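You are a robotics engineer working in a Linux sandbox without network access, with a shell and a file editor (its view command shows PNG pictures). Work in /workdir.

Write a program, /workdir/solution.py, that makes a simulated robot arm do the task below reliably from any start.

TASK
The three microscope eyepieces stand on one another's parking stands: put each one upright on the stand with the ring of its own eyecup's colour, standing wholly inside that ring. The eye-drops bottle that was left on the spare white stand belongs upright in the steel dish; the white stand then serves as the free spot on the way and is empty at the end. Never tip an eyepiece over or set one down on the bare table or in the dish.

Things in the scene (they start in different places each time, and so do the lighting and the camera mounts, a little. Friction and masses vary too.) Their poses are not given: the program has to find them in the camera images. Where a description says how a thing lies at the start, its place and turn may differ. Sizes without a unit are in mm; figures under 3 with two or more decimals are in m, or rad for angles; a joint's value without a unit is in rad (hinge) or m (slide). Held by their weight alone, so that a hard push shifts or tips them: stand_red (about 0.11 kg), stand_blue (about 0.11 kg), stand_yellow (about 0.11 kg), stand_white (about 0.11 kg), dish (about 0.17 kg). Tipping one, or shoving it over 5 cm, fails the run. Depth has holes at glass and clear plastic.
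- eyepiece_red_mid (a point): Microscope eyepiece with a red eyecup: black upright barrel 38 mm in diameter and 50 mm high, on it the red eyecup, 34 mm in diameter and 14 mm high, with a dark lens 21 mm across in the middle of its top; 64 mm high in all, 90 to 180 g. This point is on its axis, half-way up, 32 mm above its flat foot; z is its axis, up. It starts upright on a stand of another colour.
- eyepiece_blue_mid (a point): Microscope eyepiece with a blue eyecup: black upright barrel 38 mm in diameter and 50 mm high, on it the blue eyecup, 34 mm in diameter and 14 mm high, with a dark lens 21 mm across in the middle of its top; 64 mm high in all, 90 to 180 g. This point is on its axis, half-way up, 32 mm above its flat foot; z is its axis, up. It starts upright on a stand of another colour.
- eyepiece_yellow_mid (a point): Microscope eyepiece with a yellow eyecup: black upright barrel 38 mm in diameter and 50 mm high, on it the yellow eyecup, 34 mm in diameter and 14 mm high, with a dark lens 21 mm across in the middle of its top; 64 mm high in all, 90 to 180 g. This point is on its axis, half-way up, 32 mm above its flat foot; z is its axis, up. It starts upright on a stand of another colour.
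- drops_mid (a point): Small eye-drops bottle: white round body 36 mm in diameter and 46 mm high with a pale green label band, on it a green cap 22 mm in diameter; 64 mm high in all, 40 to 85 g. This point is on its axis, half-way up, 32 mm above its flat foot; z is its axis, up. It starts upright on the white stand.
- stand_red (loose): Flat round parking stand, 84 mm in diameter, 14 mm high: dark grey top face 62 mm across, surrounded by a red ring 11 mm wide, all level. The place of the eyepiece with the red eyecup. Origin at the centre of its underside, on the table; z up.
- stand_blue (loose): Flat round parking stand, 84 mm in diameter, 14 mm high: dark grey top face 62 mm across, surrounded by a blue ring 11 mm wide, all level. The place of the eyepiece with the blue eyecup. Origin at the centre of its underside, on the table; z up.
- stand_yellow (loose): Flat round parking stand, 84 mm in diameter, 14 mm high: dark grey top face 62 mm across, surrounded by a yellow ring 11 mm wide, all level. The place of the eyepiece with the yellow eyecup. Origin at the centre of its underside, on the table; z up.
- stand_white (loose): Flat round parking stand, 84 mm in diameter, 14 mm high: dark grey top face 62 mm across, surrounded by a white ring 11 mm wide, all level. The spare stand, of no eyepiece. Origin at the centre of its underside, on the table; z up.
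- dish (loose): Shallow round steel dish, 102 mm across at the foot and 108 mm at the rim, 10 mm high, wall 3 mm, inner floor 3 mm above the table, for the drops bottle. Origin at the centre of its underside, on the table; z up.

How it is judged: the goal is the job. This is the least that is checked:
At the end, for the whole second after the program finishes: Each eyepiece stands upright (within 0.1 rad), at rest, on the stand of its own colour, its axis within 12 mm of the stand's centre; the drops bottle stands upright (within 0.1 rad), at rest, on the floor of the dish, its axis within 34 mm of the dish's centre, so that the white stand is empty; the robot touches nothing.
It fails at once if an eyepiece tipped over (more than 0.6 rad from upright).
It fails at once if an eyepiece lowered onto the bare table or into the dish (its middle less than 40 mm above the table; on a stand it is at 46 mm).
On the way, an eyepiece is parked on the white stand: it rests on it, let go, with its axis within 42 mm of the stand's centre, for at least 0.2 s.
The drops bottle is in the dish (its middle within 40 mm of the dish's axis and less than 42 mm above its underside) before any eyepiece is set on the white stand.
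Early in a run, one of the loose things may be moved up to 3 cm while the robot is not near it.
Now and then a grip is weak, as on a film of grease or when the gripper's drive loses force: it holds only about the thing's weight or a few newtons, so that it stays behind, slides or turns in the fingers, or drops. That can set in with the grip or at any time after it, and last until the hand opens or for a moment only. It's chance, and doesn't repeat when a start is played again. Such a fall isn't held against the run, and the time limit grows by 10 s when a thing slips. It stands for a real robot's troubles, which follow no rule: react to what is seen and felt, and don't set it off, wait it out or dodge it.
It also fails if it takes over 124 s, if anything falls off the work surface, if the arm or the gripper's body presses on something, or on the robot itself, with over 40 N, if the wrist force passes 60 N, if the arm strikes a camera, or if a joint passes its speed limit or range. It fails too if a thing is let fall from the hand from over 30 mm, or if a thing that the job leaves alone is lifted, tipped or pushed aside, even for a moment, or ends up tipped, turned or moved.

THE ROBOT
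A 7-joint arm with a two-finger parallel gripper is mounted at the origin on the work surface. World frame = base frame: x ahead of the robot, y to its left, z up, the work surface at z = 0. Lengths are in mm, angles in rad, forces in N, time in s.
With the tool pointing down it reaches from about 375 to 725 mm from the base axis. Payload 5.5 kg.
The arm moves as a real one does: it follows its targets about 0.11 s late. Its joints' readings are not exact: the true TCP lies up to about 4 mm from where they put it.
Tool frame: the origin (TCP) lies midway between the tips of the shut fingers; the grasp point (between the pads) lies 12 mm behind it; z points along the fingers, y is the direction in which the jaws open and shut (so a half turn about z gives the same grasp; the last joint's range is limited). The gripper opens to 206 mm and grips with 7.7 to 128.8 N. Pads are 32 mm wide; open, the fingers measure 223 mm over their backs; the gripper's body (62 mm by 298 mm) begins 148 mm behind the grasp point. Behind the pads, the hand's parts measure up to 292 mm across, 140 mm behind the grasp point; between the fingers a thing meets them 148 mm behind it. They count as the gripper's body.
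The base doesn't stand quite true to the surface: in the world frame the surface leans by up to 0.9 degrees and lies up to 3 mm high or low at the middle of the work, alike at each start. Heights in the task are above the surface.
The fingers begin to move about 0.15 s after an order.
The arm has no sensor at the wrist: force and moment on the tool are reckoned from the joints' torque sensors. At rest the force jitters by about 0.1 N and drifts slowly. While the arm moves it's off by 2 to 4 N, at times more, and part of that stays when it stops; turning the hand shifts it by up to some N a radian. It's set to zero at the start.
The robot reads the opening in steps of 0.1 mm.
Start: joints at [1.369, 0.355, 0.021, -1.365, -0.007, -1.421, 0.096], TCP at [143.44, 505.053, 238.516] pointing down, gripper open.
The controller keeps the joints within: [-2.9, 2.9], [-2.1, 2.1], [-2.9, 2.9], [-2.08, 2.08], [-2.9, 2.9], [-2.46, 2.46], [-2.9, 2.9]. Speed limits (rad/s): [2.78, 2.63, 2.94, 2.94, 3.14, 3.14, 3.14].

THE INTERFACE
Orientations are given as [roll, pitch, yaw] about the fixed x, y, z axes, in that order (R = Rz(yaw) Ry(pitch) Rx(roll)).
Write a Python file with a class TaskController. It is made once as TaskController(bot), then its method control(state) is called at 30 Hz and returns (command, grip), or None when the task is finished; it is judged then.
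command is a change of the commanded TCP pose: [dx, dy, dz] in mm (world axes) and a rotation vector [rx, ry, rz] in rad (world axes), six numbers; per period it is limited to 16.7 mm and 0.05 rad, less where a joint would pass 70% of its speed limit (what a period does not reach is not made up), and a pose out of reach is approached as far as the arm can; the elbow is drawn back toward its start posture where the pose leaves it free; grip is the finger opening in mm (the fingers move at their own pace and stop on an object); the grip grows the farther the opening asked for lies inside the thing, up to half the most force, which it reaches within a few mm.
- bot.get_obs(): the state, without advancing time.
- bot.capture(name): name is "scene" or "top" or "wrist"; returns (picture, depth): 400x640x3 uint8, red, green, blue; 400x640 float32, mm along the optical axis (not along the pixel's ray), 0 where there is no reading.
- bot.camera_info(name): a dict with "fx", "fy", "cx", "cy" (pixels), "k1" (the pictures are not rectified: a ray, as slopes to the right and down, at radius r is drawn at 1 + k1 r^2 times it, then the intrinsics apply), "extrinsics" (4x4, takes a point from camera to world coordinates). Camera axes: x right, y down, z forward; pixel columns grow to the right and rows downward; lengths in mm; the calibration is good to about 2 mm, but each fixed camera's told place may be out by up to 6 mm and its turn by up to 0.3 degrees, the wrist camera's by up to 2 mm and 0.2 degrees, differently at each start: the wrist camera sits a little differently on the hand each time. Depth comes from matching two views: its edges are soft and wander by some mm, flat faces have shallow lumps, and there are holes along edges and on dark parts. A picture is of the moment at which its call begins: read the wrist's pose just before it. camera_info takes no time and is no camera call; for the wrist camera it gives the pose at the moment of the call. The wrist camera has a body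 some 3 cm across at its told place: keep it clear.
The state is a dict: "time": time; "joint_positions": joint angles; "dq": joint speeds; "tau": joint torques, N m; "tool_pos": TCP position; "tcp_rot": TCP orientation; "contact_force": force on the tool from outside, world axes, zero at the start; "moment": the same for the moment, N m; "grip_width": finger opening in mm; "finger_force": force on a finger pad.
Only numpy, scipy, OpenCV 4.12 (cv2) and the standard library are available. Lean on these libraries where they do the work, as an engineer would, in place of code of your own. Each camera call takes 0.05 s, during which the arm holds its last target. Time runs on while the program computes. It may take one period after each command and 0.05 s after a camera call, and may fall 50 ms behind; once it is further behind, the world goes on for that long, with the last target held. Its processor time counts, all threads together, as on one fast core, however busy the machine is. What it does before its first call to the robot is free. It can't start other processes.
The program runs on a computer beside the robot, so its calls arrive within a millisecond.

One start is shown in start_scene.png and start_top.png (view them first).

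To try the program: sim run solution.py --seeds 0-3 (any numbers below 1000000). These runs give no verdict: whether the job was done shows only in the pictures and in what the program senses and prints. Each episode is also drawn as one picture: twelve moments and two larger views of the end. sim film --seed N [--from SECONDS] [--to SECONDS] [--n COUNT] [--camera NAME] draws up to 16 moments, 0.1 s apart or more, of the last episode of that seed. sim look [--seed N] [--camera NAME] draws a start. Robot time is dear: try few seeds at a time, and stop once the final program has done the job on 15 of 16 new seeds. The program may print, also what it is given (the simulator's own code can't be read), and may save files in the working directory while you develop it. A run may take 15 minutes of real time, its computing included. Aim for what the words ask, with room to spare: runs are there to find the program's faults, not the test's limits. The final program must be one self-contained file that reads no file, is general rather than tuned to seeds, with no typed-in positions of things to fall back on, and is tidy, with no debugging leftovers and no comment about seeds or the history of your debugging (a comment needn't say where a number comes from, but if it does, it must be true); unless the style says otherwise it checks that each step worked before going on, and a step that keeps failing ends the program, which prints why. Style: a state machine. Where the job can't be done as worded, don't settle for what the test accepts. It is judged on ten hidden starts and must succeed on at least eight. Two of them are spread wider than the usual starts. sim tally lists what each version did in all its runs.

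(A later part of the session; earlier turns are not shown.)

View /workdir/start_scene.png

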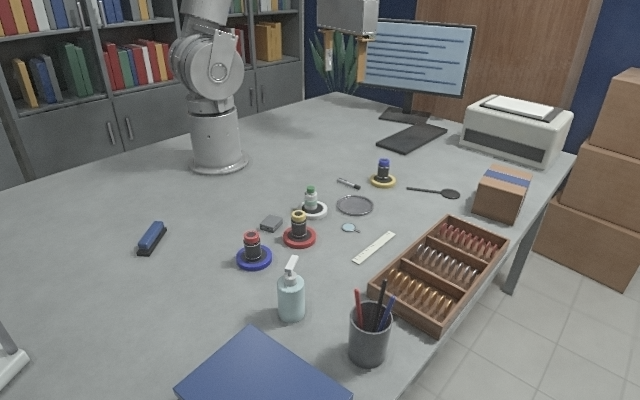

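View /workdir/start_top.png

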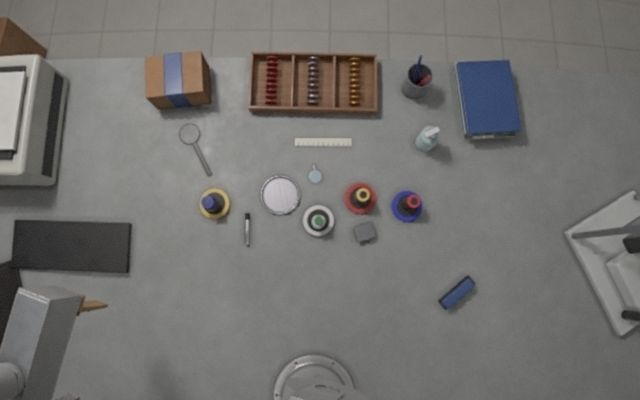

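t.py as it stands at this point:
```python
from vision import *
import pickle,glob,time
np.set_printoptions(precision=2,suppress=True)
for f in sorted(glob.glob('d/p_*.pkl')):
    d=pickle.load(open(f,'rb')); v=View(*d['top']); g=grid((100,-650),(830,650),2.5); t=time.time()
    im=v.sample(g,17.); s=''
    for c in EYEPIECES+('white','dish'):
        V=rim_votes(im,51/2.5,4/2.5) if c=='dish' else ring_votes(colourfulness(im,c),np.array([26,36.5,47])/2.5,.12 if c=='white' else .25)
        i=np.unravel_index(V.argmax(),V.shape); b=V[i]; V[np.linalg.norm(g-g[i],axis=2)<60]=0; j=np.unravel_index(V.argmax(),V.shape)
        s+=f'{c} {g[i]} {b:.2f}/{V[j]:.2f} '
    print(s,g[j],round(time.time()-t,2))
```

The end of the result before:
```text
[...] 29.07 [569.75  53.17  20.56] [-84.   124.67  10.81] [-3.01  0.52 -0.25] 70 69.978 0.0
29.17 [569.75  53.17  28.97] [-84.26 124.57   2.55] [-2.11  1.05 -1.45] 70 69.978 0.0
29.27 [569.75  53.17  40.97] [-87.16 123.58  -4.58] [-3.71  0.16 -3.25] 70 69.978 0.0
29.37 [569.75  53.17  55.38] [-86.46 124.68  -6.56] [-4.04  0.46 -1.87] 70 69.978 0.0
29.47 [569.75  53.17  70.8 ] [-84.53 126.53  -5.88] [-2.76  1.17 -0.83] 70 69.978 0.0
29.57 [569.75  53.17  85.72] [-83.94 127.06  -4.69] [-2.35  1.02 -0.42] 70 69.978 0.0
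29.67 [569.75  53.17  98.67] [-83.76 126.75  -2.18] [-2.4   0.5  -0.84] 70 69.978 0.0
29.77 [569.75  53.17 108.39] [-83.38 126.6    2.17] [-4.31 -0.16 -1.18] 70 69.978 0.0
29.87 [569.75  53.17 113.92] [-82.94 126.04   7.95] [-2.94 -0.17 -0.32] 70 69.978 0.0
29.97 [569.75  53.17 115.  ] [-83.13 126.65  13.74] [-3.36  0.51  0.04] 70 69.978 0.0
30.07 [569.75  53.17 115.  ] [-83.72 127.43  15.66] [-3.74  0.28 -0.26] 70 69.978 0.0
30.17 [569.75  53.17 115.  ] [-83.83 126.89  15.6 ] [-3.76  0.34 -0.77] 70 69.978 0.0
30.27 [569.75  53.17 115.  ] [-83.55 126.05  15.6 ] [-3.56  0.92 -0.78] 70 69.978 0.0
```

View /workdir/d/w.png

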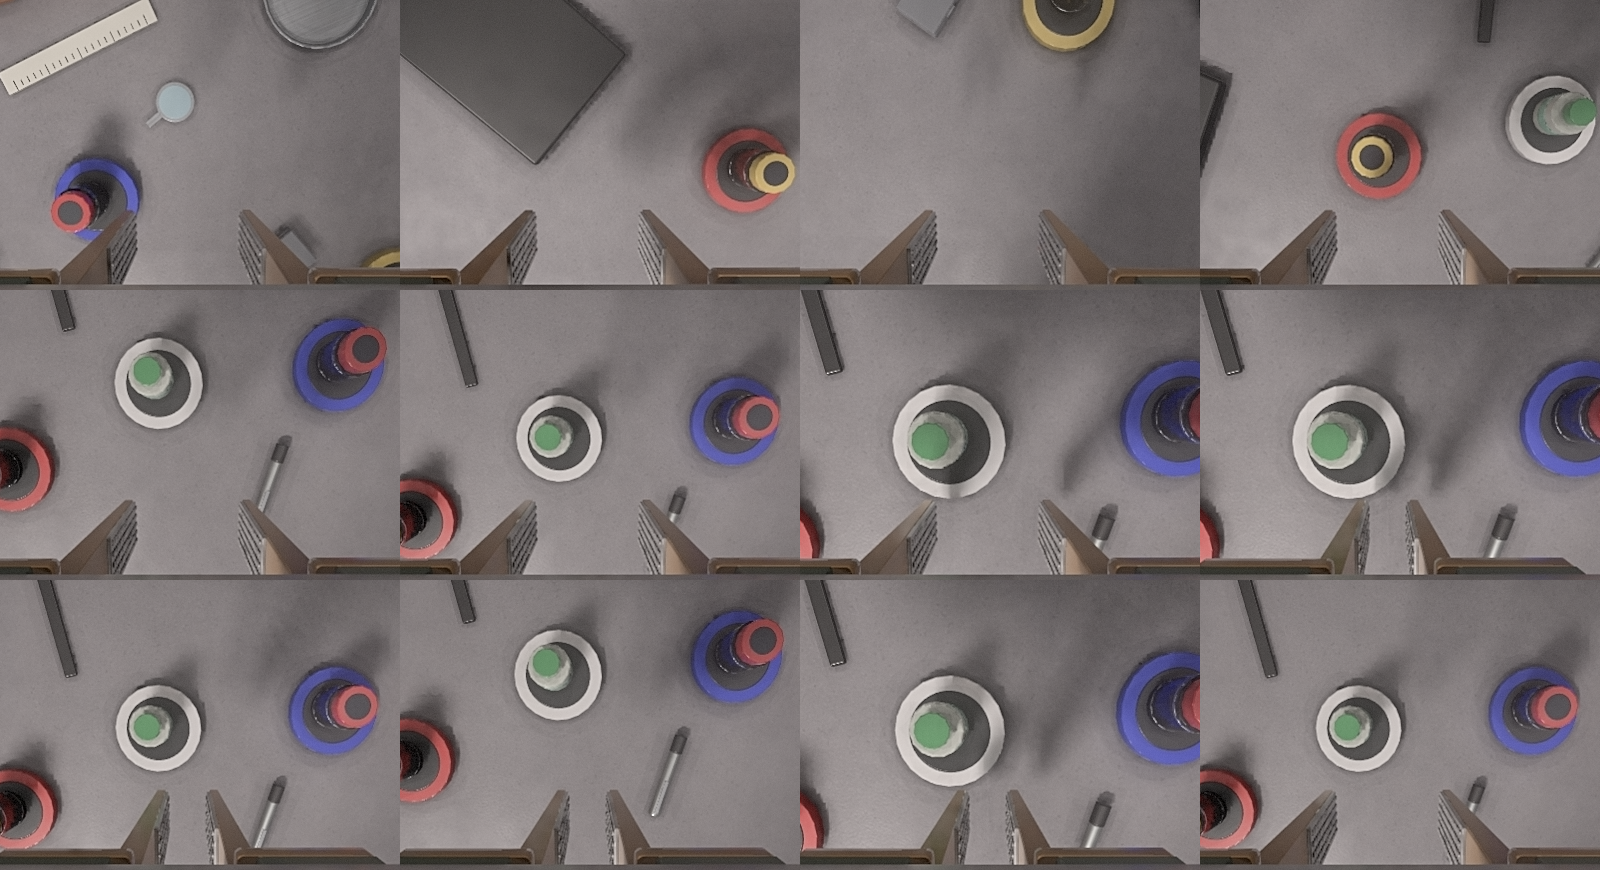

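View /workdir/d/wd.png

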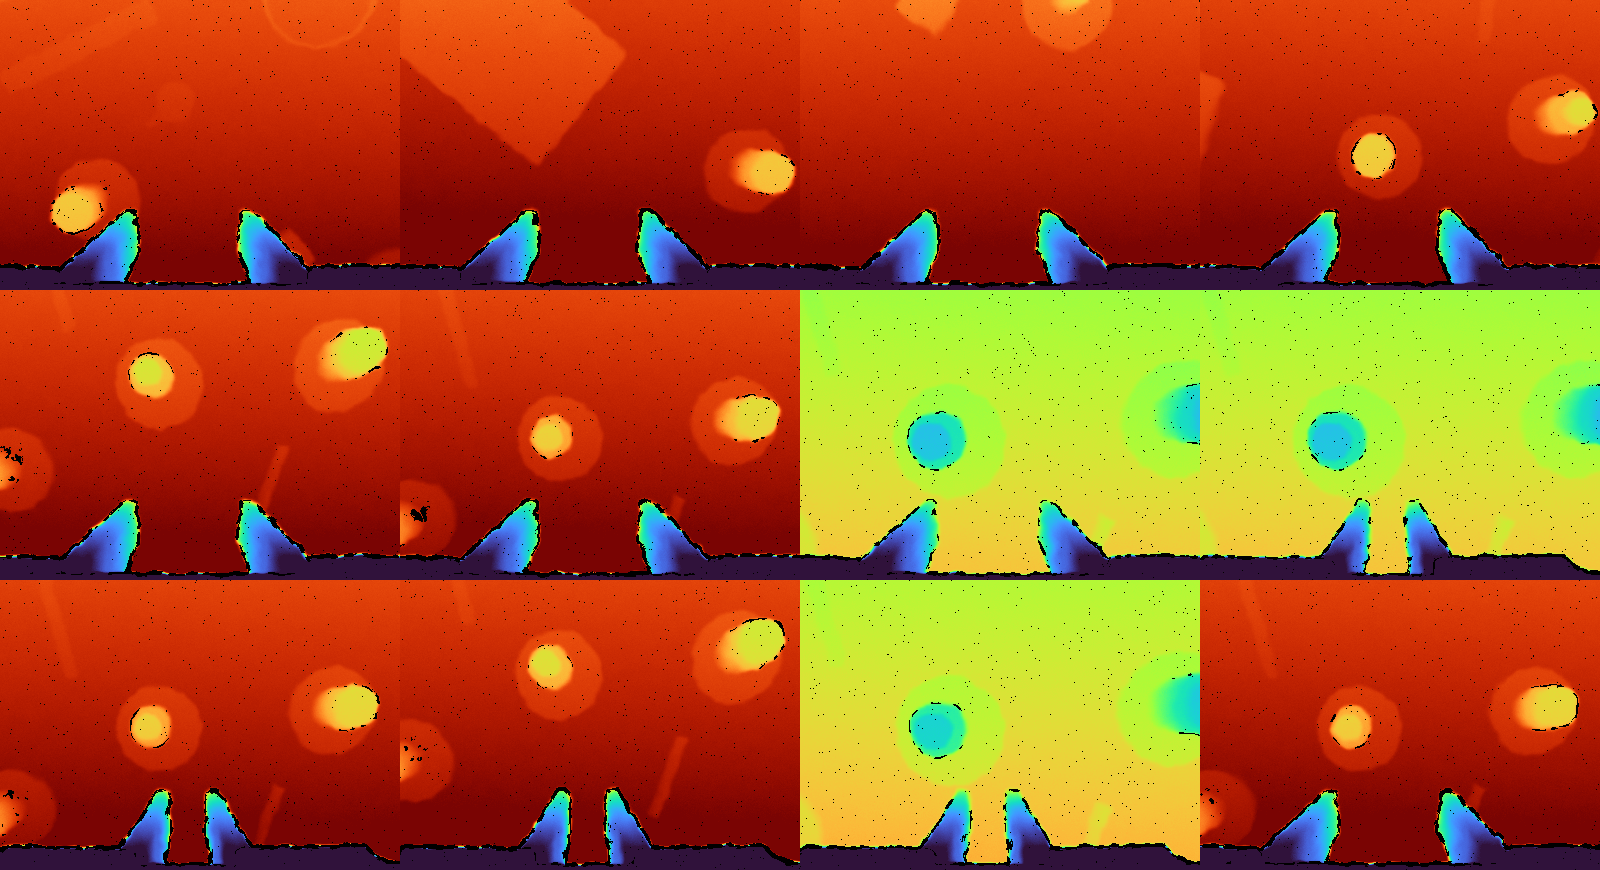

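```bash
cd /workdir; cat > solution.py <<'E'
"""Puts the drops bottle in the dish, then sorts three eyepieces onto their own stands by way of the white one.

The top camera finds the stands, the dish and the clutter; the wrist camera measures each thing from close by before it
is gripped, while it is held and after it is let go. Lengths are in mm, angles in rad, forces in N, times in s.
"""
from enum import Enum, auto
from functools import cached_property
from itertools import permutations

import cv2
import numpy as np
from scipy import ndimage
from scipy.optimize import least_squares
from scipy.spatial.transform import Rotation

cv2.setNumThreads(1)

# Things are named by the colour of their top, stands by that of their ring.
EYEPIECES = ("red", "blue", "yellow")
BOTTLE = "green"
SPARE, DISH = "white", "dish"
STANDS = EYEPIECES + (SPARE,)
HOME = {BOTTLE: DISH, **{colour: colour for colour in EYEPIECES}}
HUES = {"red": (-2, 14), "yellow": (47, 12), "green": (128, 32), "blue": (234, 20)}  # middle and spread, degrees

HEIGHT = 64.0
DIAMETER = {BOTTLE: 36.0, **dict.fromkeys(EYEPIECES, 38.0)}
LENS_RADIUS, CUP_RADIUS, CAP_RADIUS = 10.5, 17.0, 11.0
RING_INNER, RING_OUTER, DISH_RADIUS, DISH_RIM = 31.0, 42.0, 52.0, 10.0
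FLOOR = {DISH: 3.0, None: 0.0, **dict.fromkeys(STANDS, 14.0)}  # None is the bare table
TOLERANCE = {DISH: 20.0, **dict.fromkeys(STANDS, 6.0)}  # farther off centre than this, a thing is placed again

PERIOD = 1 / 30
REACH = (385.0, 718.0)
AREA = ((0.0, -760.0), (900.0, 760.0))
OPENING = 68.0
FIRM_SQUEEZE, LIGHT_SQUEEZE = 7.0, 1.5  # how far inside the thing the opening is asked for
GRIP_HEIGHT = 13.0  # fingertips above the foot
LOOK_HEIGHT, LOOK_BACK = 105.0, 45.0  # fingertips above the table, and behind the thing looked at
CARRY_HEIGHT, CLEARANCE = 60.0, 40.0  # foot above the table, and above whatever it passes over
TRAVEL_SPEED, CARRY_SPEED, NEAR_SPEED, TOUCH_SPEED = 380.0, 220.0, 130.0, 12.0
TOUCH_FORCE, BUMP_FORCE = 4.0, 14.0
MAX_SETBACKS = 5  # for one thing on its way to one place


def unit(angle):
    return np.stack([np.cos(angle), np.sin(angle)], axis=-1)


def bearing(xy):
    return np.arctan2(xy[..., 1], xy[..., 0])


def norm(vectors):
    return np.linalg.norm(vectors, axis=-1)


def grid(low, high, cell):
    axes = [np.arange(a, b, cell) for a, b in zip(low, high)]
    return np.stack(np.meshgrid(*axes, indexing="ij"), axis=-1)


def within_reach(xy):
    radius = norm(xy)[..., None]
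    return xy * np.clip(radius, *REACH) / radius


def pointing_down(yaw):
    return Rotation.from_euler("xyz", [np.pi, 0, yaw])


# ---------------------------------------------------------------------------------------------------------- vision

class View:
    """One colour and depth picture with the camera's calibration at that moment."""

    def __init__(self, info, rgb, depth):
        self.rgb, self.depth, self.k1 = rgb, depth, info["k1"]
        self.focal = np.array([info["fx"], info["fy"]])
        self.centre = np.array([info["cx"], info["cy"]])
        pose = np.asarray(info["extrinsics"], float)
        self.rot, self.origin = pose[:3, :3], pose[:3, 3]

    def sample(self, xy, z):
        """Colours at a 2-D array of world places at height z, and where nothing nearer hides them."""
        local = (np.dstack([xy, np.broadcast_to(z, xy.shape[:2])]) - self.origin) @ self.rot
        slopes = local[..., :2] / local[..., 2:]
        bend = 1 + self.k1 * np.minimum((slopes ** 2).sum(-1, keepdims=True), 1.5)
        pixels = (slopes * bend * self.focal + self.centre).astype(np.float32)
        depth = cv2.remap(self.depth, pixels, None, cv2.INTER_NEAREST, borderValue=1)
        return cv2.remap(self.rgb, pixels, None, cv2.INTER_LINEAR), (depth == 0) | (depth > local[..., 2] - 25)

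    @cached_property
    def cloud(self):
        """World points and their colours, from every other pixel."""
        rows, cols = (2 * index for index in np.nonzero(self.depth[::2, ::2] > 0))
        drawn = (np.column_stack([cols, rows]) - self.centre) / self.focal
        slopes = cv2.undistortPoints(drawn[:, None], np.eye(3), np.array([self.k1, 0, 0, 0]))[:, 0]
        local = np.column_stack([slopes, np.ones(len(rows))]) * self.depth[rows, cols, None]
        return local @ self.rot.T + self.origin, self.rgb[rows, cols]


def colour_strength(rgb, colour):
    """How strongly each pixel shows the colour, from 0 to 1."""
    hue, saturation, value = cv2.split(cv2.cvtColor(rgb.astype(np.float32) / 255, cv2.COLOR_RGB2HSV))
    if colour == SPARE:
        return value * (1 - saturation) * np.clip((0.35 - saturation) / 0.15, 0, 1)
    middle, spread = HUES[colour]
    off_hue = np.abs((hue - middle + 180) % 360 - 180)
    return saturation * value * np.clip(2.5 - 2 * off_hue / spread, 0, 1)


def circle_votes(view, place, xy, z):
    """For each point of a square grid, the share of a stand's ring, or of the dish's rim, that is seen around it."""
    cell = xy[1, 0, 0] - xy[0, 0, 0]
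    rgb, visible = view.sample(xy, z)
    spokes = unit(np.linspace(0, 2 * np.pi, 24, endpoint=False))

    def along(image, spoke, radius):
        rows, cols = spoke * radius / cell
        return cv2.warpAffine(image.astype(np.float32), np.float32([[1, 0, -cols], [0, 1, -rows]]), image.shape[::-1])

    votes = 0
    if place == DISH:
        grey = np.log(cv2.GaussianBlur(rgb.mean(2, dtype=np.float32), (0, 0), 2 / cell) + 10)
        dx, dy = np.gradient(grey, cell)
        for spoke in spokes:
            across = np.abs(dx * spoke[0] + dy * spoke[1]) - np.abs(dx * spoke[1] - dy * spoke[0])
            edge = np.clip(across / 0.01, 0, 1) * visible
            votes += sum(along(edge, spoke, DISH_RADIUS + offset) for offset in (-5, -3, -1, 1, 3)) / 5
    else:
        strength = colour_strength(rgb, place) * visible
        for spoke in spokes:
            ring = along(strength, spoke, (RING_INNER + RING_OUTER) / 2)
            inner = ring - along(strength, spoke, RING_INNER - 5)
            outer = ring - along(strength, spoke, RING_OUTER + 5)
            votes += np.clip(inner / 0.2, 0, 1) * np.clip(outer / 0.12, 0, 1)
    return ndimage.gaussian_filter(votes / len(spokes), 1.5 / cell)


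def best_vote(votes, xy):
    index = np.unravel_index(votes.argmax(), votes.shape)
    return xy[index], votes[index]


def fit_circles(view, colour, centre, z, edges):
    """Refines the centre of concentric colour edges, each given as (radius, +1 if the colour lies outside, else -1).

    Returns the centre and the share of directions in which an edge agrees with it.
    """
    spokes = unit(np.linspace(0, 2 * np.pi, 60, endpoint=False))
    offsets = np.arange(-7, 7.01, 0.25)
    for _ in range(2):
        found = []
        for radius, side in edges:
            rgb, visible = view.sample(centre + spokes[:, None] * (radius + offsets)[:, None], z)
            rise = side * ndimage.gaussian_filter1d(colour_strength(rgb, colour), 4, axis=1, order=1, mode="nearest")
            for index, step in enumerate(rise.argmax(1)):
                if rise[index, step] > 0.008 and visible[index, max(step - 6, 0):step + 7].all():
                    found.append([*(centre + spokes[index] * (radius + offsets[step])), radius, index])
        if len(found) < 10:
            return centre, 0.0
        found = np.array(found)
        fit = least_squares(lambda c: norm(found[:, :2] - c) - found[:, 2], centre, loss="cauchy", f_scale=0.7)
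        centre = fit.x
    return centre, len(set(found[np.abs(fit.fun) < 1.5, 3])) / len(spokes)


def coloured_points(view, colour, near, radius, heights):
    """World points of the colour within a radius of a place and a range of z."""
    points, rgb = view.cloud
    inside = (norm(points[:, :2] - near) < radius) & (points[:, 2] > heights[0]) & (points[:, 2] < heights[1])
    if not inside.any():
        return points[:0]
    return points[inside][colour_strength(rgb[inside][None], colour)[0] > 0.15]


def find_top(view, thing, near, radius, heights):
    """The middle of the top face of an upright thing in a wrist picture, or None."""
    points = coloured_points(view, thing, near, radius, heights)
    if len(points) < 15:
        return None
    z = np.percentile(points[:, 2], 75)
    face = points[np.abs(points[:, 2] - z) < 4, :2]
    if len(face) < 10:
        return None
    centre = np.percentile(face, [5, 95], axis=0).mean(0)
    cloud = view.cloud[0]
    middle = cloud[(norm(cloud[:, :2] - centre) < (8 if thing == BOTTLE else 14)) & (np.abs(cloud[:, 2] - z) < 6)]
    if len(middle) < 8:
        return None
    z = np.median(middle[:, 2])
    edges = [(CAP_RADIUS, -1)] if thing == BOTTLE else [(LENS_RADIUS, 1), (CUP_RADIUS, -1)]
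    centre, share = fit_circles(view, thing, centre, z, edges)
    return np.append(centre, z) if share > 0.45 else None


# ----------------------------------------------------------------------------------------------------------- scene

class Scene:
    """What is known of the table: its plane, the clutter, the places, and where each thing stands."""

    CELL = 5.0

    def __init__(self):
        self.cells = grid(*AREA, self.CELL)
        self.plane = np.zeros(3)
        self.clutter = np.zeros(self.cells.shape[:2])
        self.places = {}  # place -> xy
        self.from_above = {}  # place -> xy as the top camera last saw it
        self.spots = {}  # thing -> xy
        self.seats = {}  # thing -> place, or None on the bare table

    def table(self, xy):
        return xy @ self.plane[:2] + self.plane[2]

    def floor(self, place):
        return self.table(self.places[place]) + FLOOR[place]

    def cell_of(self, xy):
        index = np.rint((xy - AREA[0]) / self.CELL).astype(int)
        return tuple(np.clip(index, 0, np.array(self.clutter.shape) - 1).T)

    def survey(self, view):
        """Fills the scene from a top picture. Returns what could not be found, if anything."""
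        points = view.cloud[0]
        points = points[((points[:, :2] > AREA[0]) & (points[:, :2] < AREA[1])).all(1)]
        self.plane = np.zeros(3)
        for band in (25, 10, 5, 4):
            flat = points[np.abs(points[:, 2] - self.table(points[:, :2])) < band]
            self.plane = np.linalg.lstsq(np.column_stack([flat[:, :2], np.ones(len(flat))]), flat[:, 2], rcond=None)[0]

        xy = grid(*AREA, 3.0)
        allowed = (norm(xy) > REACH[0] - 60) & (norm(xy) < REACH[1] + 60)
        for place in STANDS + (DISH,):
            self.places[place], vote = best_vote(self.votes(view, place, xy) * allowed, xy)
            if vote < 0.45:
                return f"the {place} place"
            allowed &= norm(xy - self.places[place]) > 2 * RING_OUTER - 6
        self.from_above = dict(self.places)

        def amount(thing, stand):
            around = grid(self.places[stand] - 30, self.places[stand] + 30, 2.0)
            rgb, _ = view.sample(around, self.floor(stand) + HEIGHT)
            return colour_strength(rgb, thing).mean()

        orders = [order for order in permutations(EYEPIECES) if all(a != b for a, b in zip(order, EYEPIECES))]
        order = max(orders, key=lambda stands: sum(map(amount, EYEPIECES, stands)))
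        self.seats = {BOTTLE: SPARE, **dict(zip(EYEPIECES, order))}
        self.spots = {thing: self.places[seat] for thing, seat in self.seats.items()}

        heights = points[:, 2] - self.table(points[:, :2])
        is_clutter = (heights > 7) & (heights < 190)  # anything higher is the robot
        for stand in STANDS:
            is_clutter &= norm(points[:, :2] - self.places[stand]) > RING_OUTER + 12
        # The soft depth rounds off narrow tops, so heights are taken a fifth larger.
        np.maximum.at(self.clutter, self.cell_of(points[is_clutter, :2]), 1.2 * heights[is_clutter])
        return None

    def votes(self, view, place, xy):
        return circle_votes(view, place, xy, self.table(xy) + (DISH_RIM if place == DISH else FLOOR[place]))

    def search(self, view, place, cell):
        """The best match for a place near where it was last seen, and its vote."""
        known = self.places[place]
        xy = grid(known - 115, known + 115, cell)
        allowed = norm(xy - known) < 52
        for other in set(self.places) - {place}:
            allowed &= norm(xy - self.places[other]) > 50
        return best_vote(self.votes(view, place, xy) * allowed, xy)

    def follow_moves(self, view):
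        """Shifts each place that a top picture clearly shows to have moved, with whatever stands on it."""
        for place in self.places:
            xy, vote = self.search(view, place, 2.5)
            if vote > 0.6 and norm(xy - self.from_above[place]) > 8:
                self.from_above[place] = xy
                if norm(xy - self.places[place]) > 12:
                    self.move_place(place, xy)

    def move_place(self, place, xy):
        for thing, seat in self.seats.items():
            if seat == place:
                self.spots[thing] = self.spots[thing] + xy - self.places[place]
        self.places[place] = xy

    def level(self, view):
        """Moves the table's plane to the height at which a wrist picture shows it."""
        points = view.cloud[0]
        points = points[norm(points[:, :2] - view.origin[:2]) < 170]
        heights = points[:, 2] - self.table(points[:, :2])
        heights = heights[np.abs(heights) < 18]
        if len(heights) > 500:
            self.plane[2] += np.median(heights[heights < np.percentile(heights, 15) + 4])

    def measure_place(self, view, place):
        """Updates a place from a wrist picture. Returns whether enough of it was seen."""
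        xy, vote = self.search(view, place, 1.5)
        if place == DISH:
            seen = vote > 0.25
        else:
            xy, share = fit_circles(view, place, xy, self.floor(place), [(RING_INNER, 1), (RING_OUTER, -1)])
            seen = vote > 0.15 and share > 0.3
        if seen:
            self.move_place(place, xy)
        return seen

    def measure_thing(self, view, thing, radius=65.0):
        """Updates where a standing thing is from a wrist picture. Returns the middle of its top, or None."""
        table = self.table(self.spots[thing])
        top = find_top(view, thing, self.spots[thing], radius, (table + HEIGHT - 12, table + HEIGHT + 26))
        if top is not None:
            self.spots[thing] = top[:2]
            nearest = min(self.places, key=lambda place: norm(self.places[place] - top[:2]))
            self.seats[thing] = nearest if norm(self.places[nearest] - top[:2]) < RING_OUTER else None
        return top

    def is_home(self, thing):
        home = HOME[thing]
        return self.seats[thing] == home and norm(self.spots[thing] - self.places[home]) < TOLERANCE[home]

    def is_free(self, place, thing):
        return all(seat != place for other, seat in self.seats.items() if other != thing)

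    def obstacles(self, without=None):
        """Height above the table of everything but one thing, on the grid."""
        heights = self.clutter.copy()
        for place, xy in self.places.items():
            disc = norm(self.cells - xy) < (DISH_RADIUS if place == DISH else RING_OUTER)
            heights[disc] = np.maximum(heights[disc], max(FLOOR[place], DISH_RIM))
        for thing, xy in self.spots.items():
            if thing != without:
                heights[norm(self.cells - xy) < DIAMETER[thing] / 2 + 5] = FLOOR[SPARE] + HEIGHT
        return heights

    def hand_yaw(self, xy, thing, tip_height):
        """The yaw at which the open hand, lowered at xy, has most room."""
        heights = self.obstacles(without=thing)
        near = norm(self.cells - xy) < 220
        outlines = [(self.cells[near & (heights > tip_height - 5)] - xy, (16, OPENING / 2 + 18)),  # fingers
                    (self.cells[near & (heights > tip_height + 110)] - xy, (31, 149))]  # body

        def merit(turn):
            axes = unit(bearing(xy) + turn + np.array([0, np.pi / 2]))
            room = sum(norm(np.maximum(np.abs(points @ axes.T) - half, 0)).min(initial=35) for points, half in outlines)
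            return room - 4 * abs(turn)

        return bearing(xy) + max(np.linspace(-np.pi / 2, np.pi / 2, 13), key=merit)

    def route(self, start, goal, least, thing=None, below=0.0):
        """Fingertip path to above the xy goal that stays low and keeps clear of things, going round them if it can.

        What hangs `below` the fingertips stays at least `least` above the table and CLEARANCE above obstacles.
        """
        heights = self.obstacles(without=thing)

        def widened(radius):
            size = 2 * round(radius / self.CELL) + 1
            return cv2.dilate(heights, cv2.getStructuringElement(cv2.MORPH_ELLIPSE, (size, size)))

        beside, beneath = widened(50 if thing else 70), widened(25)
        share = np.linspace(0, 1, 60)[:, None]
        chord = goal - start[:2]
        aside = np.array([-chord[1], chord[0]])

        def candidate(bow):
            xy = start[:2] + share * chord + 4 * share * (1 - share) * bow * aside
            xy[1:-1] = within_reach(xy[1:-1])
            run = np.append(0, np.cumsum(norm(np.diff(xy, axis=0))))
            need = np.maximum(least, beside[self.cell_of(xy)] + (CLEARANCE if thing else 25))
            ramped = (need - 0.8 * np.maximum(np.abs(run[:, None] - run) - 15, 0)).max(1)
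            cost = run[-1] + 3 * (ramped.max() - least) + run[-1] * np.mean(beneath[self.cell_of(xy)]) / 12
            return cost, np.column_stack([xy, self.table(xy) + below + ramped]), run

        _, path, run = min(map(candidate, np.linspace(-0.5, 0.5, 21)), key=lambda option: option[0])
        path[:, 2] = np.maximum(path[:, 2], start[2] - 0.8 * run)
        return path


# ------------------------------------------------------------------------------------------------------------- arm

class Arm:
    """Motions as generators that yield one pose change per period."""

    RADIAN = 260.0  # the length of path that a turn of one radian counts for

    def __init__(self, state):
        self.state = state
        self.grip = OPENING
        self.take_measured_pose()

    @property
    def position(self):
        return np.asarray(self.state["tool_pos"], float)

    @property
    def rotation(self):
        return Rotation.from_euler("xyz", self.state["tcp_rot"])

    @property
    def force(self):
        return np.asarray(self.state["contact_force"], float)

    @property
    def yaw(self):
        return self.state["tcp_rot"][2]

    def take_measured_pose(self):
        self.target, self.target_rotation = self.position, self.rotation

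    def step(self, position, rotation):
        command = np.append(position - self.target, (rotation * self.target_rotation.inv()).as_rotvec())
        self.target, self.target_rotation = position, rotation
        return command

    def wait(self, seconds):
        for _ in range(round(seconds / PERIOD)):
            yield np.zeros(6)

    def settle(self):
        yield from self.wait(0.17)
        for _ in range(20):
            if np.abs(self.state["dq"]).max() < 0.015:
                break
            yield np.zeros(6)

    def sweep(self, waypoints, rotation, speed, stop=None):
        """Runs smoothly through the waypoints, turning on the way. Returns False if `stop()` ended it early."""
        path = np.vstack([self.target, waypoints])
        run = np.append(0, np.cumsum(norm(np.diff(path, axis=0)) + 1e-6))
        first = self.target_rotation
        turn = (rotation * first.inv()).as_rotvec()
        length = max(run[-1], self.RADIAN * norm(turn))
        share = np.linspace(0, 1, int(length / speed / PERIOD) + 2)
        ramp = np.hanning(int(np.clip(speed / 25, 5, 14)) + 2)[1:-1]
        share = np.convolve(np.pad(share, len(ramp) - 1, mode="edge"), ramp / ramp.sum(), mode="valid")[1:]
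        points = np.column_stack([np.interp(share * run[-1], run, axis) for axis in path.T])
        rounded = ndimage.uniform_filter1d(np.pad(points, ((0, 1), (0, 0)), mode="edge"), 3, axis=0, mode="nearest")
        for point, part in zip(rounded, np.append(share, 1)):
            if stop and stop():
                return False
            yield self.step(point, Rotation.from_rotvec(part * turn) * first)
        return True

    def move(self, waypoints, rotation=None, speed=NEAR_SPEED, stop=None):
        """Sweeps, then makes up what the controller cut off. Returns whether the last waypoint was reached."""
        waypoints = np.atleast_2d(waypoints)
        rotation = self.target_rotation if rotation is None else rotation
        for _ in range(3):
            before = self.force
            finished = yield from self.sweep(waypoints, rotation, speed,
                                             lambda: norm(self.force - before) > BUMP_FORCE or bool(stop and stop()))
            yield from self.settle()
            if not finished:
                return False
            if norm(self.position - self.target) < 2.5 and (self.rotation * rotation.inv()).magnitude() < 0.02:
                return True
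            self.take_measured_pose()
            waypoints, speed = waypoints[-1:], min(speed, NEAR_SPEED)
        return False

    def rise_to(self, z, speed=2 * NEAR_SPEED, stop=None):
        if z < self.target[2]:
            return True
        return (yield from self.move(np.append(self.target[:2], z), speed=speed, stop=stop))

    def touch_down(self, depth):
        """Creeps down until it feels a support, `depth` at most. Returns whether it felt one."""
        before, lowest = self.force[2], self.target[2] - depth
        while self.target[2] > lowest:
            if self.force[2] - before > TOUCH_FORCE:
                yield self.step(np.append(self.target[:2], self.target[2] + 0.12 * TOUCH_SPEED), self.target_rotation)
                return True
            yield self.step(self.target - [0, 0, TOUCH_SPEED * PERIOD], self.target_rotation)
        return False

    def move_fingers(self, opening, speed=200.0):
        """Moves the fingers until they reach the opening or come to rest on something."""
        while self.grip != opening:
            self.grip = float(np.clip(opening, self.grip - speed * PERIOD, self.grip + speed * PERIOD))
            yield np.zeros(6)
        yield from self.wait(0.2)
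        for _ in range(30):
            width = self.state["grip_width"]
            yield np.zeros(6)
            if abs(self.state["grip_width"] - width) < 0.3:
                break


# --------------------------------------------------------------------------------------------------- state machine

class State(Enum):
    SURVEY = auto()
    CHOOSE = auto()
    APPROACH = auto()
    GRASP = auto()
    LIFT = auto()
    CARRY = auto()
    AIM = auto()
    SET_DOWN = auto()
    RELEASE = auto()
    VERIFY = auto()
    SEARCH = auto()
    DONE = auto()
    FAILED = auto()


class TaskController:
    """Each state is a generator method of the same name: it yields commands and returns the next state."""

    def __init__(self, bot):
        self.bot = bot
        self.scene = Scene()
        self.arm = None
        self.machine = self.run()
        self.setbacks = {}
        self.thing = self.goal = None  # the move under way
        self.place = None  # where the held thing is to be set down: the goal, or where it came from
        self.foot = None  # of the thing about to be gripped, in the world
        self.held = None  # top of the held thing, in the tool frame

    def control(self, state):
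        self.arm = self.arm or Arm(state)
        self.arm.state = state
        command = next(self.machine, None)
        return None if command is None else (command, self.arm.grip)

    def run(self):
        state = State.SURVEY
        while state not in (State.DONE, State.FAILED):
            state = yield from getattr(self, state.name.lower())()
        if state is State.DONE:
            self.report("done: the bottle is in the dish and each eyepiece on its own stand")

    def report(self, message):
        print(f"{self.arm.state['time']:6.1f} s  {message}")

    def setback(self, reason, then):
        """Counts a step that did not work. Returns the state to go on with, FAILED after too many."""
        move = (self.thing, self.goal)
        self.setbacks[move] = self.setbacks.get(move, 0) + 1
        if self.setbacks[move] > MAX_SETBACKS:
            self.report(f"giving up after {self.setbacks[move]} setbacks: {reason}")
            return State.FAILED
        self.report(reason)
        return then

    def look(self, camera="wrist"):
        self.arm.state = self.bot.get_obs()
        view = View(self.bot.camera_info(camera), *self.bot.capture(camera))
        if camera == "wrist":
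            self.scene.level(view)
        return view

    def is_empty(self):
        return self.arm.state["grip_width"] < DIAMETER[self.thing] - FIRM_SQUEEZE + 1.2

    def see_held(self, view):
        """The top of the thing between the fingers, in the tool frame, or None."""
        tip = self.arm.position
        top = find_top(view, self.thing, tip[:2], 40, (tip[2] - 4, tip[2] + HEIGHT + 5))
        return None if top is None else self.arm.rotation.inv().apply(top - tip)

    def hang(self):
        """How far the held thing's foot is below the fingertips."""
        return HEIGHT + self.held[2]

    def go_and_look(self, xy, yaw, height=LOOK_HEIGHT):
        """Takes the empty hand to where its camera sees xy ahead of the fingers. Returns the picture, or None."""
        path = self.scene.route(self.arm.target, within_reach(xy - LOOK_BACK * unit(yaw)), height)
        arrived = yield from self.arm.move(path, pointing_down(yaw), TRAVEL_SPEED)
        return self.look() if arrived else None

    def survey(self):
        missing = self.scene.survey(self.look("top"))
        if missing:
            yield from self.arm.wait(0.3)
            return self.setback(f"the top camera does not show {missing}", State.SURVEY)
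        return State.CHOOSE

    def choose(self):
        """Picks the next move: the bottle first, then an eyepiece to its own stand, else one to the spare stand."""
        scene = self.scene
        yield from self.arm.wait(PERIOD)
        scene.follow_moves(self.look("top"))
        waiting = [thing for thing in HOME if not scene.is_home(thing)]
        if not waiting:
            return State.DONE
        strays = [thing for thing in waiting if thing != BOTTLE and scene.seats[thing] in (None, DISH)]
        ready = [thing for thing in waiting if scene.is_free(HOME[thing], thing)]
        if BOTTLE in waiting:
            self.thing = BOTTLE
        else:
            self.thing = min(strays or ready or waiting, key=lambda t: norm(scene.spots[t] - scene.places[SPARE]))
        self.goal = next(place for place in (HOME[self.thing], SPARE) + EYEPIECES if scene.is_free(place, self.thing))
        self.report(f"{self.thing}: {scene.seats[self.thing] or 'table'} -> {self.goal}")
        return State.APPROACH

    def grip_yaw(self, xy, place):
        return self.scene.hand_yaw(xy, self.thing, FLOOR[place] + GRIP_HEIGHT)

    def approach(self):
        """Measures the thing, its stand and its neighbours from close by."""
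        scene, thing = self.scene, self.thing
        view = yield from self.go_and_look(scene.spots[thing], self.grip_yaw(scene.spots[thing], scene.seats[thing]))
        if view is None:
            return self.setback(f"could not get above {thing}", State.APPROACH)
        if scene.seats[thing]:
            scene.measure_place(view, scene.seats[thing])
        top = scene.measure_thing(view, thing)
        if top is None:
            return self.setback(f"{thing} does not stand where expected", State.SEARCH)
        for other in set(HOME) - {thing}:
            if norm(scene.spots[other] - top[:2]) < 170:
                seen = find_top(view, other, scene.spots[other], 50, (top[2] - 20, top[2] + 20))
                scene.spots[other] = scene.spots[other] if seen is None else seen[:2]
        self.foot = top - [0, 0, HEIGHT]
        return State.GRASP

    def grasp(self):
        arm, thing = self.arm, self.thing
        tip = self.foot + [0, 0, GRIP_HEIGHT]
        rotation = pointing_down(self.grip_yaw(tip[:2], self.scene.seats[thing]))
        arrived = ((yield from arm.move(np.append(tip[:2], arm.target[2]), rotation, CARRY_SPEED))
                   and (yield from arm.move(tip)))
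        if not arrived:
            return self.setback(f"could not bring the fingers round {thing}", State.RELEASE)
        yield from arm.move_fingers(DIAMETER[thing] - FIRM_SQUEEZE, 80)
        self.held = self.see_held(self.look())
        if self.held is None or abs(arm.state["grip_width"] - DIAMETER[thing]) > 3:
            return self.setback(f"{thing} is not squarely between the fingers", State.RELEASE)
        return State.LIFT

    def lift(self):
        """Lifts to the carrying height and checks that the thing came along without sliding."""
        arm, scene, thing = self.arm, self.scene, self.thing
        yield from arm.rise_to(scene.table(arm.target[:2]) + CARRY_HEIGHT + self.hang(), NEAR_SPEED, self.is_empty)
        held = self.see_held(self.look())
        if self.is_empty() or held is None:
            return self.setback(f"{thing} stayed behind", State.RELEASE)
        slide, self.held = norm(held - self.held), held
        if slide > 4 and scene.seats[thing]:
            self.place = scene.seats[thing]
            return self.setback(f"{thing} slid {slide:.0f} mm in the fingers: putting it back", State.AIM)
        self.place = self.goal
        return State.CARRY

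    def carry(self):
        arm, scene = self.arm, self.scene
        scene.follow_moves(self.look("top"))
        xy = scene.places[self.place]
        path = scene.route(arm.target, xy, CARRY_HEIGHT, self.thing, self.hang())
        arrived = yield from arm.move(path, pointing_down(self.grip_yaw(xy, self.place)), CARRY_SPEED, self.is_empty)
        if self.is_empty():
            scene.spots[self.thing] = arm.position[:2]
            return self.setback(f"{self.thing} dropped on the way", State.RELEASE)
        if not arrived:
            return self.setback(f"could not get above {self.place}", State.CARRY)
        return State.AIM

    def aim(self):
        """Measures the place and the held thing in one picture, so that the camera's own error drops out."""
        arm, scene = self.arm, self.scene
        view = self.look()
        seen = scene.measure_place(view, self.place)
        if not seen and not self.is_empty():
            above = np.append(arm.target[:2], scene.table(arm.target[:2]) + FLOOR[SPARE] + HEIGHT + CLEARANCE + self.hang())
            behind = np.append(within_reach(scene.places[self.place] - LOOK_BACK * unit(arm.yaw)), above[2])
            yield from arm.move([above, behind], speed=CARRY_SPEED, stop=self.is_empty)
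            view = self.look()
            seen = scene.measure_place(view, self.place)
        held = self.see_held(view)
        if self.is_empty():
            scene.spots[self.thing] = arm.position[:2]
            return self.setback(f"{self.thing} dropped above {self.place}", State.RELEASE)
        if held is None or not seen:
            return self.setback(f"cannot see {self.thing} in the hand and {self.place} below it", State.AIM)
        self.held = held
        return State.SET_DOWN

    def set_down(self):
        """Lowers the thing with a light grip, so that it gives way in the fingers should it land early."""
        arm, scene = self.arm, self.scene
        gap = 4.0
        tip = np.append(scene.places[self.place], scene.floor(self.place) + HEIGHT + gap)
        tip -= arm.target_rotation.apply(self.held)
        yield from arm.move(np.append(tip[:2], arm.target[2]), stop=self.is_empty)
        scene.spots[self.thing] = scene.places[self.place]
        arm.grip = arm.state["grip_width"] - LIGHT_SQUEEZE
        if (yield from arm.move(tip, speed=80)):
            yield from arm.touch_down(2 * gap)
        return State.RELEASE

    def release(self):
        arm = self.arm
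        yield from arm.move_fingers(OPENING, 120)
        if arm.state["grip_width"] < OPENING - 8:
            return self.setback("the fingers do not open", State.RELEASE)
        if not (yield from arm.rise_to(self.scene.table(arm.target[:2]) + LOOK_HEIGHT)):
            return self.setback("could not draw the hand back", State.RELEASE)
        return State.VERIFY

    def verify(self):
        """Sees where the thing stands now that it is let go."""
        scene, thing = self.scene, self.thing
        yield from self.arm.wait(PERIOD)
        view = self.look()
        below = min(scene.places, key=lambda place: norm(scene.places[place] - scene.spots[thing]))
        if norm(scene.places[below] - scene.spots[thing]) < RING_OUTER:
            scene.measure_place(view, below)
        if scene.measure_thing(view, thing) is None:
            return State.SEARCH
        seat = scene.seats[thing]
        if seat:
            error = norm(scene.spots[thing] - scene.places[seat])
            self.report(f"{thing} stands on {seat}, {error:.1f} mm off centre")
            if seat == HOME[thing] and not scene.is_home(thing):
                return self.setback(f"{thing} is too far off centre", State.CHOOSE)
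        return State.CHOOSE

    def search(self):
        """Looks from higher up for a thing that is not where it should be."""
        scene, thing = self.scene, self.thing
        view = yield from self.go_and_look(scene.spots[thing], bearing(scene.spots[thing]), 2 * LOOK_HEIGHT)
        if view is not None and scene.measure_thing(view, thing, 200) is not None:
            return State.CHOOSE
        return self.setback(f"cannot find {thing} standing upright", State.SEARCH)
E
cat > dev.py <<'E'
import pickle,time,os,sys
exec(open('/workdir/solution.py').read())
_T=TaskController
class Bot:
    def __init__(s,b,o): s.b=b; s.o=o
    def get_obs(s): return s.b.get_obs()
    def camera_info(s,n): s.i=s.b.camera_info(n); return s.i
    def capture(s,n):
        r=s.b.capture(n); o=s.o
        pickle.dump(('im',n,o.cur,o.thing,o.place,o.arm.state,(s.i,)+tuple(r)),o.f); o.f.flush(); return r
class TaskController(_T):
    def __init__(s,bot):
        s.name='d/r_%d.pkl'%time.time_ns(); s.f=open(s.name,'wb'); print(s.name); s.cur=None
        super().__init__(Bot(bot,s))
    def run(s):
        state=State.SURVEY
        while state not in (State.DONE,State.FAILED):
            s.cur=state.name
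            state=yield from getattr(s,state.name.lower())()
            if os.path.exists('d/verbose') or s.cur in ('LIFT','AIM'): s.report('   %s held %s w %.1f f %.1f'%(s.cur,None if s.held is None else np.round(s.held,1),s.arm.state['grip_width'],s.arm.state['finger_force']))
        s.report(state.name)
    def control(s,st):
        r=super().control(st)
        pickle.dump(('st',s.cur,st,s.arm.target,s.arm.grip),s.f)
        if r is None: s.f.flush()
        return r
E
cat > t.py <<'E'
from solution import *
import pickle,glob,time
np.set_printoptions(precision=1,suppress=True)
for f in sorted(glob.glob('d/p_*.pkl')):
    d=pickle.load(open(f,'rb')); v=View(*d['top']); S=Scene(); t=time.time(); print(S.survey(v),S.seats,S.places[DISH],round(time.time()-t,2),[round(float(S.search(v,p,2.5)[1]),2) for p in S.places])
    t=time.time(); p=S.route(np.r_[S.places[SPARE],75],S.places[DISH],60,BOTTLE,13);S.hand_yaw(S.places[DISH],BOTTLE,16); print(p[:,2].max(),time.time()-t)
log,ims=pickle.load(open(sorted(glob.glob('d/q_*.pkl'))[0],'rb'))
S=Scene(); S.survey(View(*ims[0][2]))
for tag,st,d in ims[1:]:
    v=View(*d); t=time.time(); S.level(v)
    print(tag,round(S.table(np.array([500,200])),1),[(p,S.places[p]) for p in S.places if S.measure_place(v,p)],[(k,x) for k in HOME if (x:=S.measure_thing(v,k)) is not None],round(time.time()-t,2))
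E
python3 t.py
```

```text
None {'green': 'white', 'red': 'blue', 'blue': 'yellow', 'yellow': 'red'} [ 678. -184.] 0.44 [0.69, 0.75, 0.76, 0.97, 0.66]
75.0 0.03504753112792969
None {'green': 'white', 'red': 'blue', 'blue': 'yellow', 'yellow': 'red'} [ 558. -163.] 0.41 [0.75, 0.89, 0.81, 0.97, 0.73]
139.15701210302933 0.030928373336791992
None {'green': 'white', 'red': 'blue', 'blue': 'yellow', 'yellow': 'red'} [636. 164.] 0.42 [0.81, 0.61, 0.86, 0.98, 0.83]
83.68198737998895 0.028864145278930664
None {'green': 'white', 'red': 'blue', 'blue': 'yellow', 'yellow': 'red'} [471. 131.] 0.44 [0.6, 0.72, 0.87, 0.98, 0.78]
80.12337876043213 0.029422283172607422
None {'green': 'white', 'red': 'blue', 'blue': 'yellow', 'yellow': 'red'} [519.   5.] 0.41 [0.84, 0.8, 0.58, 0.98, 0.81]
78.89478729509224 0.02913641929626465
None {'green': 'white', 'red': 'blue', 'blue': 'yellow', 'yellow': 'red'} [ 516. -340.] 0.42 [0.67, 0.71, 0.85, 0.99, 0.84]
83.55226134935373 0.0288698673248291
None {'green': 'white', 'red': 'blue', 'blue': 'yellow', 'yellow': 'red'} [570. 146.] 0.42 [0.63, 0.83, 0.75, 0.98, 0.84]
81.18159096477655 0.02945256233215332
Traceback (most recent call last):
  File "/workdir/t.py", line 5, in <module>
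    d=pickle.load(open(f,'rb')); v=View(*d['top']); S=Scene(); t=time.time(); print(S.survey(v),S.seats,S.places[DISH],round(time.time()-t,2),[round(float(S.search(v,p,2.5)[1]),2) for p in S.places])
                                                                                                        ~~~~~~~~^^^^^^
KeyError: 'dish'
```

```bash
cd /workdir; python3 - <<'E'
s=open('solution.py').read()
s=s.replace('''        return cv2.remap(self.rgb, pixels, None, cv2.INTER_LINEAR), (depth == 0) | (depth > local[..., 2] - 25)''','''        return cv2.remap(self.rgb, pixels, None, cv2.INTER_LINEAR), (depth == 0) | (depth > 0.94 * local[..., 2])''')
open('solution.py','w').write(s)
E
sed -i 's/    d=pickle.load(open(f,.rb.)); v=View(\*d\[.top.\]); S=Scene(); t=time.time(); print(S.survey(v),/&/' t.py; python3 t.py
```

```text
None {'green': 'white', 'red': 'blue', 'blue': 'yellow', 'yellow': 'red'} [ 678. -184.] 0.45 [0.69, 0.75, 0.76, 0.94, 0.66]
75.0 0.030153512954711914
None {'green': 'white', 'red': 'blue', 'blue': 'yellow', 'yellow': 'red'} [ 558. -163.] 0.42 [0.75, 0.89, 0.81, 0.97, 0.73]
139.15701210302933 0.028421878814697266
None {'green': 'white', 'red': 'blue', 'blue': 'yellow', 'yellow': 'red'} [636. 164.] 0.42 [0.81, 0.61, 0.86, 0.97, 0.83]
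83.68198737998895 0.028678417205810547
None {'green': 'white', 'red': 'blue', 'blue': 'yellow', 'yellow': 'red'} [471. 131.] 0.4 [0.6, 0.72, 0.86, 0.93, 0.78]
80.12337876043213 0.028559446334838867
None {'green': 'white', 'red': 'blue', 'blue': 'yellow', 'yellow': 'red'} [519.   5.] 0.42 [0.84, 0.8, 0.57, 0.98, 0.81]
78.89478729509224 0.0291287899017334
None {'green': 'white', 'red': 'blue', 'blue': 'yellow', 'yellow': 'red'} [ 516. -340.] 0.42 [0.67, 0.71, 0.85, 0.95, 0.84]
83.55226134935373 0.029388904571533203
None {'green': 'white', 'red': 'blue', 'blue': 'yellow', 'yellow': 'red'} [570. 146.] 0.41 [0.63, 0.83, 0.75, 0.96, 0.84]
81.19132107765114 0.028977155685424805
Traceback (most recent call last):
  File "/workdir/t.py", line 5, in <module>
    d=pickle.load(open(f,'rb')); v=View(*d['top']); S=Scene(); t=time.time(); print(S.survey(v),S.seats,S.places[DISH],round(time.time()-t,2),[round(float(S.search(v,p,2.5)[1]),2) for p in S.places])
                                                                                                        ~~~~~~~~^^^^^^
KeyError: 'dish'
```

```bash
cd /workdir; cat > t2.py <<'E'
from solution import *
import pickle,glob,time
np.set_printoptions(precision=2,suppress=True,linewidth=200)
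o=[]
for f in sorted(glob.glob('d/p_*.pkl')):
    d=pickle.load(open(f,'rb')); v=View(*d['top']); S=Scene(); S.survey(v); xy=grid(*AREA,3.); s=''
    for p in STANDS:
        V=S.votes(v,p,xy); c,b=best_vote(V,xy); c2,b2=best_vote(V*(norm(xy-c)>50),xy); s+=f'{p} {b:.2f}/{b2:.2f} '
        if p=='red':
            rgb,vis=v.sample(grid(c-60,c+60,.5),S.table(c)+14); k=colour_strength(rgb,p)
            o.append(np.vstack([rgb[...,::-1],cv2.cvtColor(np.clip(k*500,0,255).astype('u1'),8)]))
    print(s)
cv2.imwrite('d/z.png',np.hstack(o))
E
python3 t2.py
```

View /workdir/d/z.png

```text
red 0.70/0.12 blue 0.74/0.11 yellow 0.76/0.12 white 0.94/0.27 
red 0.74/0.12 blue 0.89/0.11 yellow 0.81/0.11 white 0.95/0.26 
red 0.80/0.11 blue 0.60/0.10 yellow 0.85/0.10 white 0.97/0.34 
red 0.60/0.11 blue 0.72/0.09 yellow 0.86/0.09 white 0.92/0.27 
red 0.85/0.10 blue 0.79/0.10 yellow 0.57/0.11 white 0.98/0.30 
red 0.68/0.12 blue 0.71/0.10 yellow 0.85/0.10 white 0.94/0.29 
red 0.62/0.13 blue 0.84/0.10 yellow 0.75/0.11 white 0.94/0.35 
red 0.65/0.11 blue 0.45/0.07 yellow 0.66/0.07 white 0.99/0.27
```

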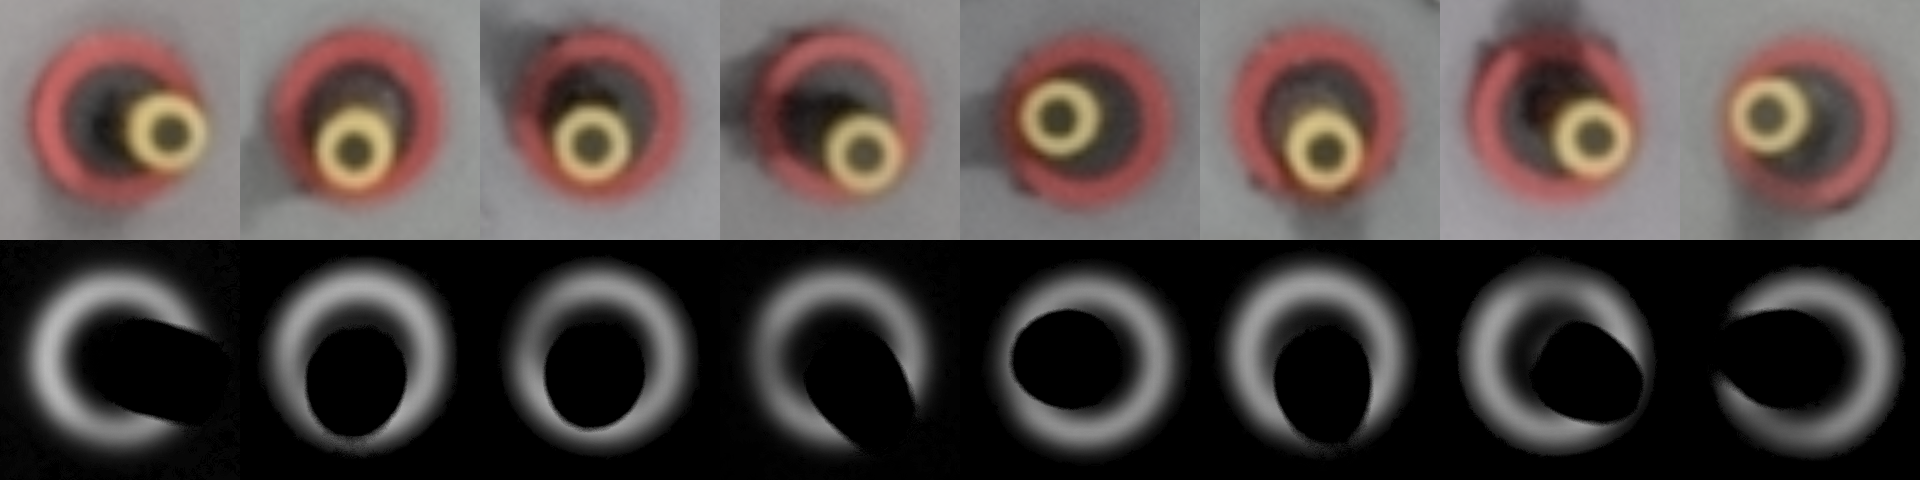

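```bash
cd /workdir; python3 - <<'E'
s=open('solution.py').read()
s=s.replace('''        strength = colour_strength(rgb, place) * visible
''','''        strength = colour_strength(rgb, place) * visible
        contrast = 0.2 if place == SPARE else 0.11
''').replace("np.clip(inner / 0.2, 0, 1) * np.clip(outer / 0.12, 0, 1)","np.clip(inner / contrast, 0, 1) * np.clip(outer / (0.6 * contrast), 0, 1)").replace("if vote < 0.45:","if vote < 0.35:")
open('solution.py','w').write(s)
E
python3 t2.py; python3 t.py | tail -17
```

```text
red 0.76/0.17 blue 0.83/0.15 yellow 0.90/0.15 white 0.94/0.27 
red 0.89/0.15 blue 0.98/0.14 yellow 0.96/0.13 white 0.95/0.26 
red 0.95/0.17 blue 0.75/0.15 yellow 0.97/0.13 white 0.97/0.34 
red 0.78/0.16 blue 0.89/0.14 yellow 0.98/0.14 white 0.92/0.27 
red 0.96/0.17 blue 0.95/0.14 yellow 0.74/0.15 white 0.98/0.30 
red 0.80/0.15 blue 0.81/0.15 yellow 0.97/0.13 white 0.94/0.29 
red 0.79/0.16 blue 0.95/0.14 yellow 0.94/0.14 white 0.94/0.35 
red 0.80/0.16 blue 0.73/0.13 yellow 0.92/0.12 white 0.99/0.27 
83.55226134935373 0.029366731643676758
None {'green': 'white', 'red': 'blue', 'blue': 'yellow', 'yellow': 'red'} [570. 146.] 0.41 [0.8, 0.95, 0.94, 0.96, 0.84]
81.19132107765114 0.027507305145263672
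None {'green': 'white', 'red': 'blue', 'blue': 'yellow', 'yellow': 'red'} [420. 245.] 0.41 [0.8, 0.74, 0.93, 0.99, 0.72]
83.1649677089804 0.02825784683227539
dish -1.5 [('blue', array([570. ,  45.8])), ('white', array([536.2, 214.7])), ('dish', array([ 701., -206.]))] [('red', array([572.9,  50.7,  77.6]))] 0.12
red -4.4 [('red', array([439. , 352.6])), ('white', array([536.4, 210.4]))] [('yellow', array([440.5, 358.1,  73.1]))] 0.12
yellow -1.4 [('blue', array([568.8,  45. ])), ('yellow', array([ 399.7, -229.7]))] [] 0.1
white -3.8 [('red', array([438.9, 353.3])), ('blue', array([569.3,  42.6])), ('white', array([535.6, 211.8]))] [('yellow', array([440.6, 358.2,  73.3]))] 0.12
blue -2.8 [('red', array([438.9, 354.2])), ('blue', array([569. ,  44.2])), ('white', array([535.6, 212.8]))] [('green', array([538.8, 216.9,  74.9])), ('red', array([571.5,  50.1,  76.2])), ('yellow', array([440.8, 358.4,  74. ]))] 0.13
over -2.9 [('red', array([438.6, 354.7])), ('blue', array([569.1,  44.3])), ('white', array([535.7, 213.1]))] [('green', array([539.3, 217.2,  75. ])), ('red', array([571.8,  50.7,  76.7])), ('yellow', array([441. , 358.8,  74. ]))] 0.13
down -2.7 [('red', array([438.9, 354.2])), ('blue', array([569.4,  43.8])), ('white', array([536.1, 212.5]))] [('green', array([539.7, 216.6,  75.1])), ('red', array([572.3,  49.7,  76.7]))] 0.13
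grip -2.8 [('red', array([438.9, 354.2])), ('blue', array([569.3,  43.9])), ('white', array([536.1, 212.6]))] [('green', array([539.6, 216.6,  75.2])), ('red', array([572.3,  49.7,  76.7]))] 0.13
up -2.9 [('red', array([438.7, 354.6])), ('blue', array([569.1,  44.2])), ('white', array([535.7, 213.1]))] [('green', array([539.2, 217.2,  74.8])), ('red', array([571.9,  50.7,  76.7])), ('yellow', array([441. , 358.7,  74.2]))] 0.13
held -2.8 [('red', array([438.8, 354.2])), ('blue', array([569. ,  44.1])), ('white', array([535.6, 212.8]))] [('green', array([538.8, 216.9,  74.6])), ('red', array([571.5,  50.2,  76.3])), ('yellow', array([440.7, 358.5,  73.9]))] 0.13
low -2.8 [('red', array([438.8, 354.3])), ('blue', array([569.4,  43.9])), ('white', array([536. , 212.6]))] [('green', array([539.5, 216.7,  75.1])), ('red', array([572.2,  49.7,  76.7]))] 0.13
after -2.9 [('red', array([438.7, 354.6])), ('blue', array([569.1,  44.3])), ('white', array([535.7, 213.1]))] [('green', array([539.2, 217.2,  74.9])), ('red', array([572. ,  50.7,  76.4])), ('yellow', array([441. , 358.7,  74.1]))] 0.13
```

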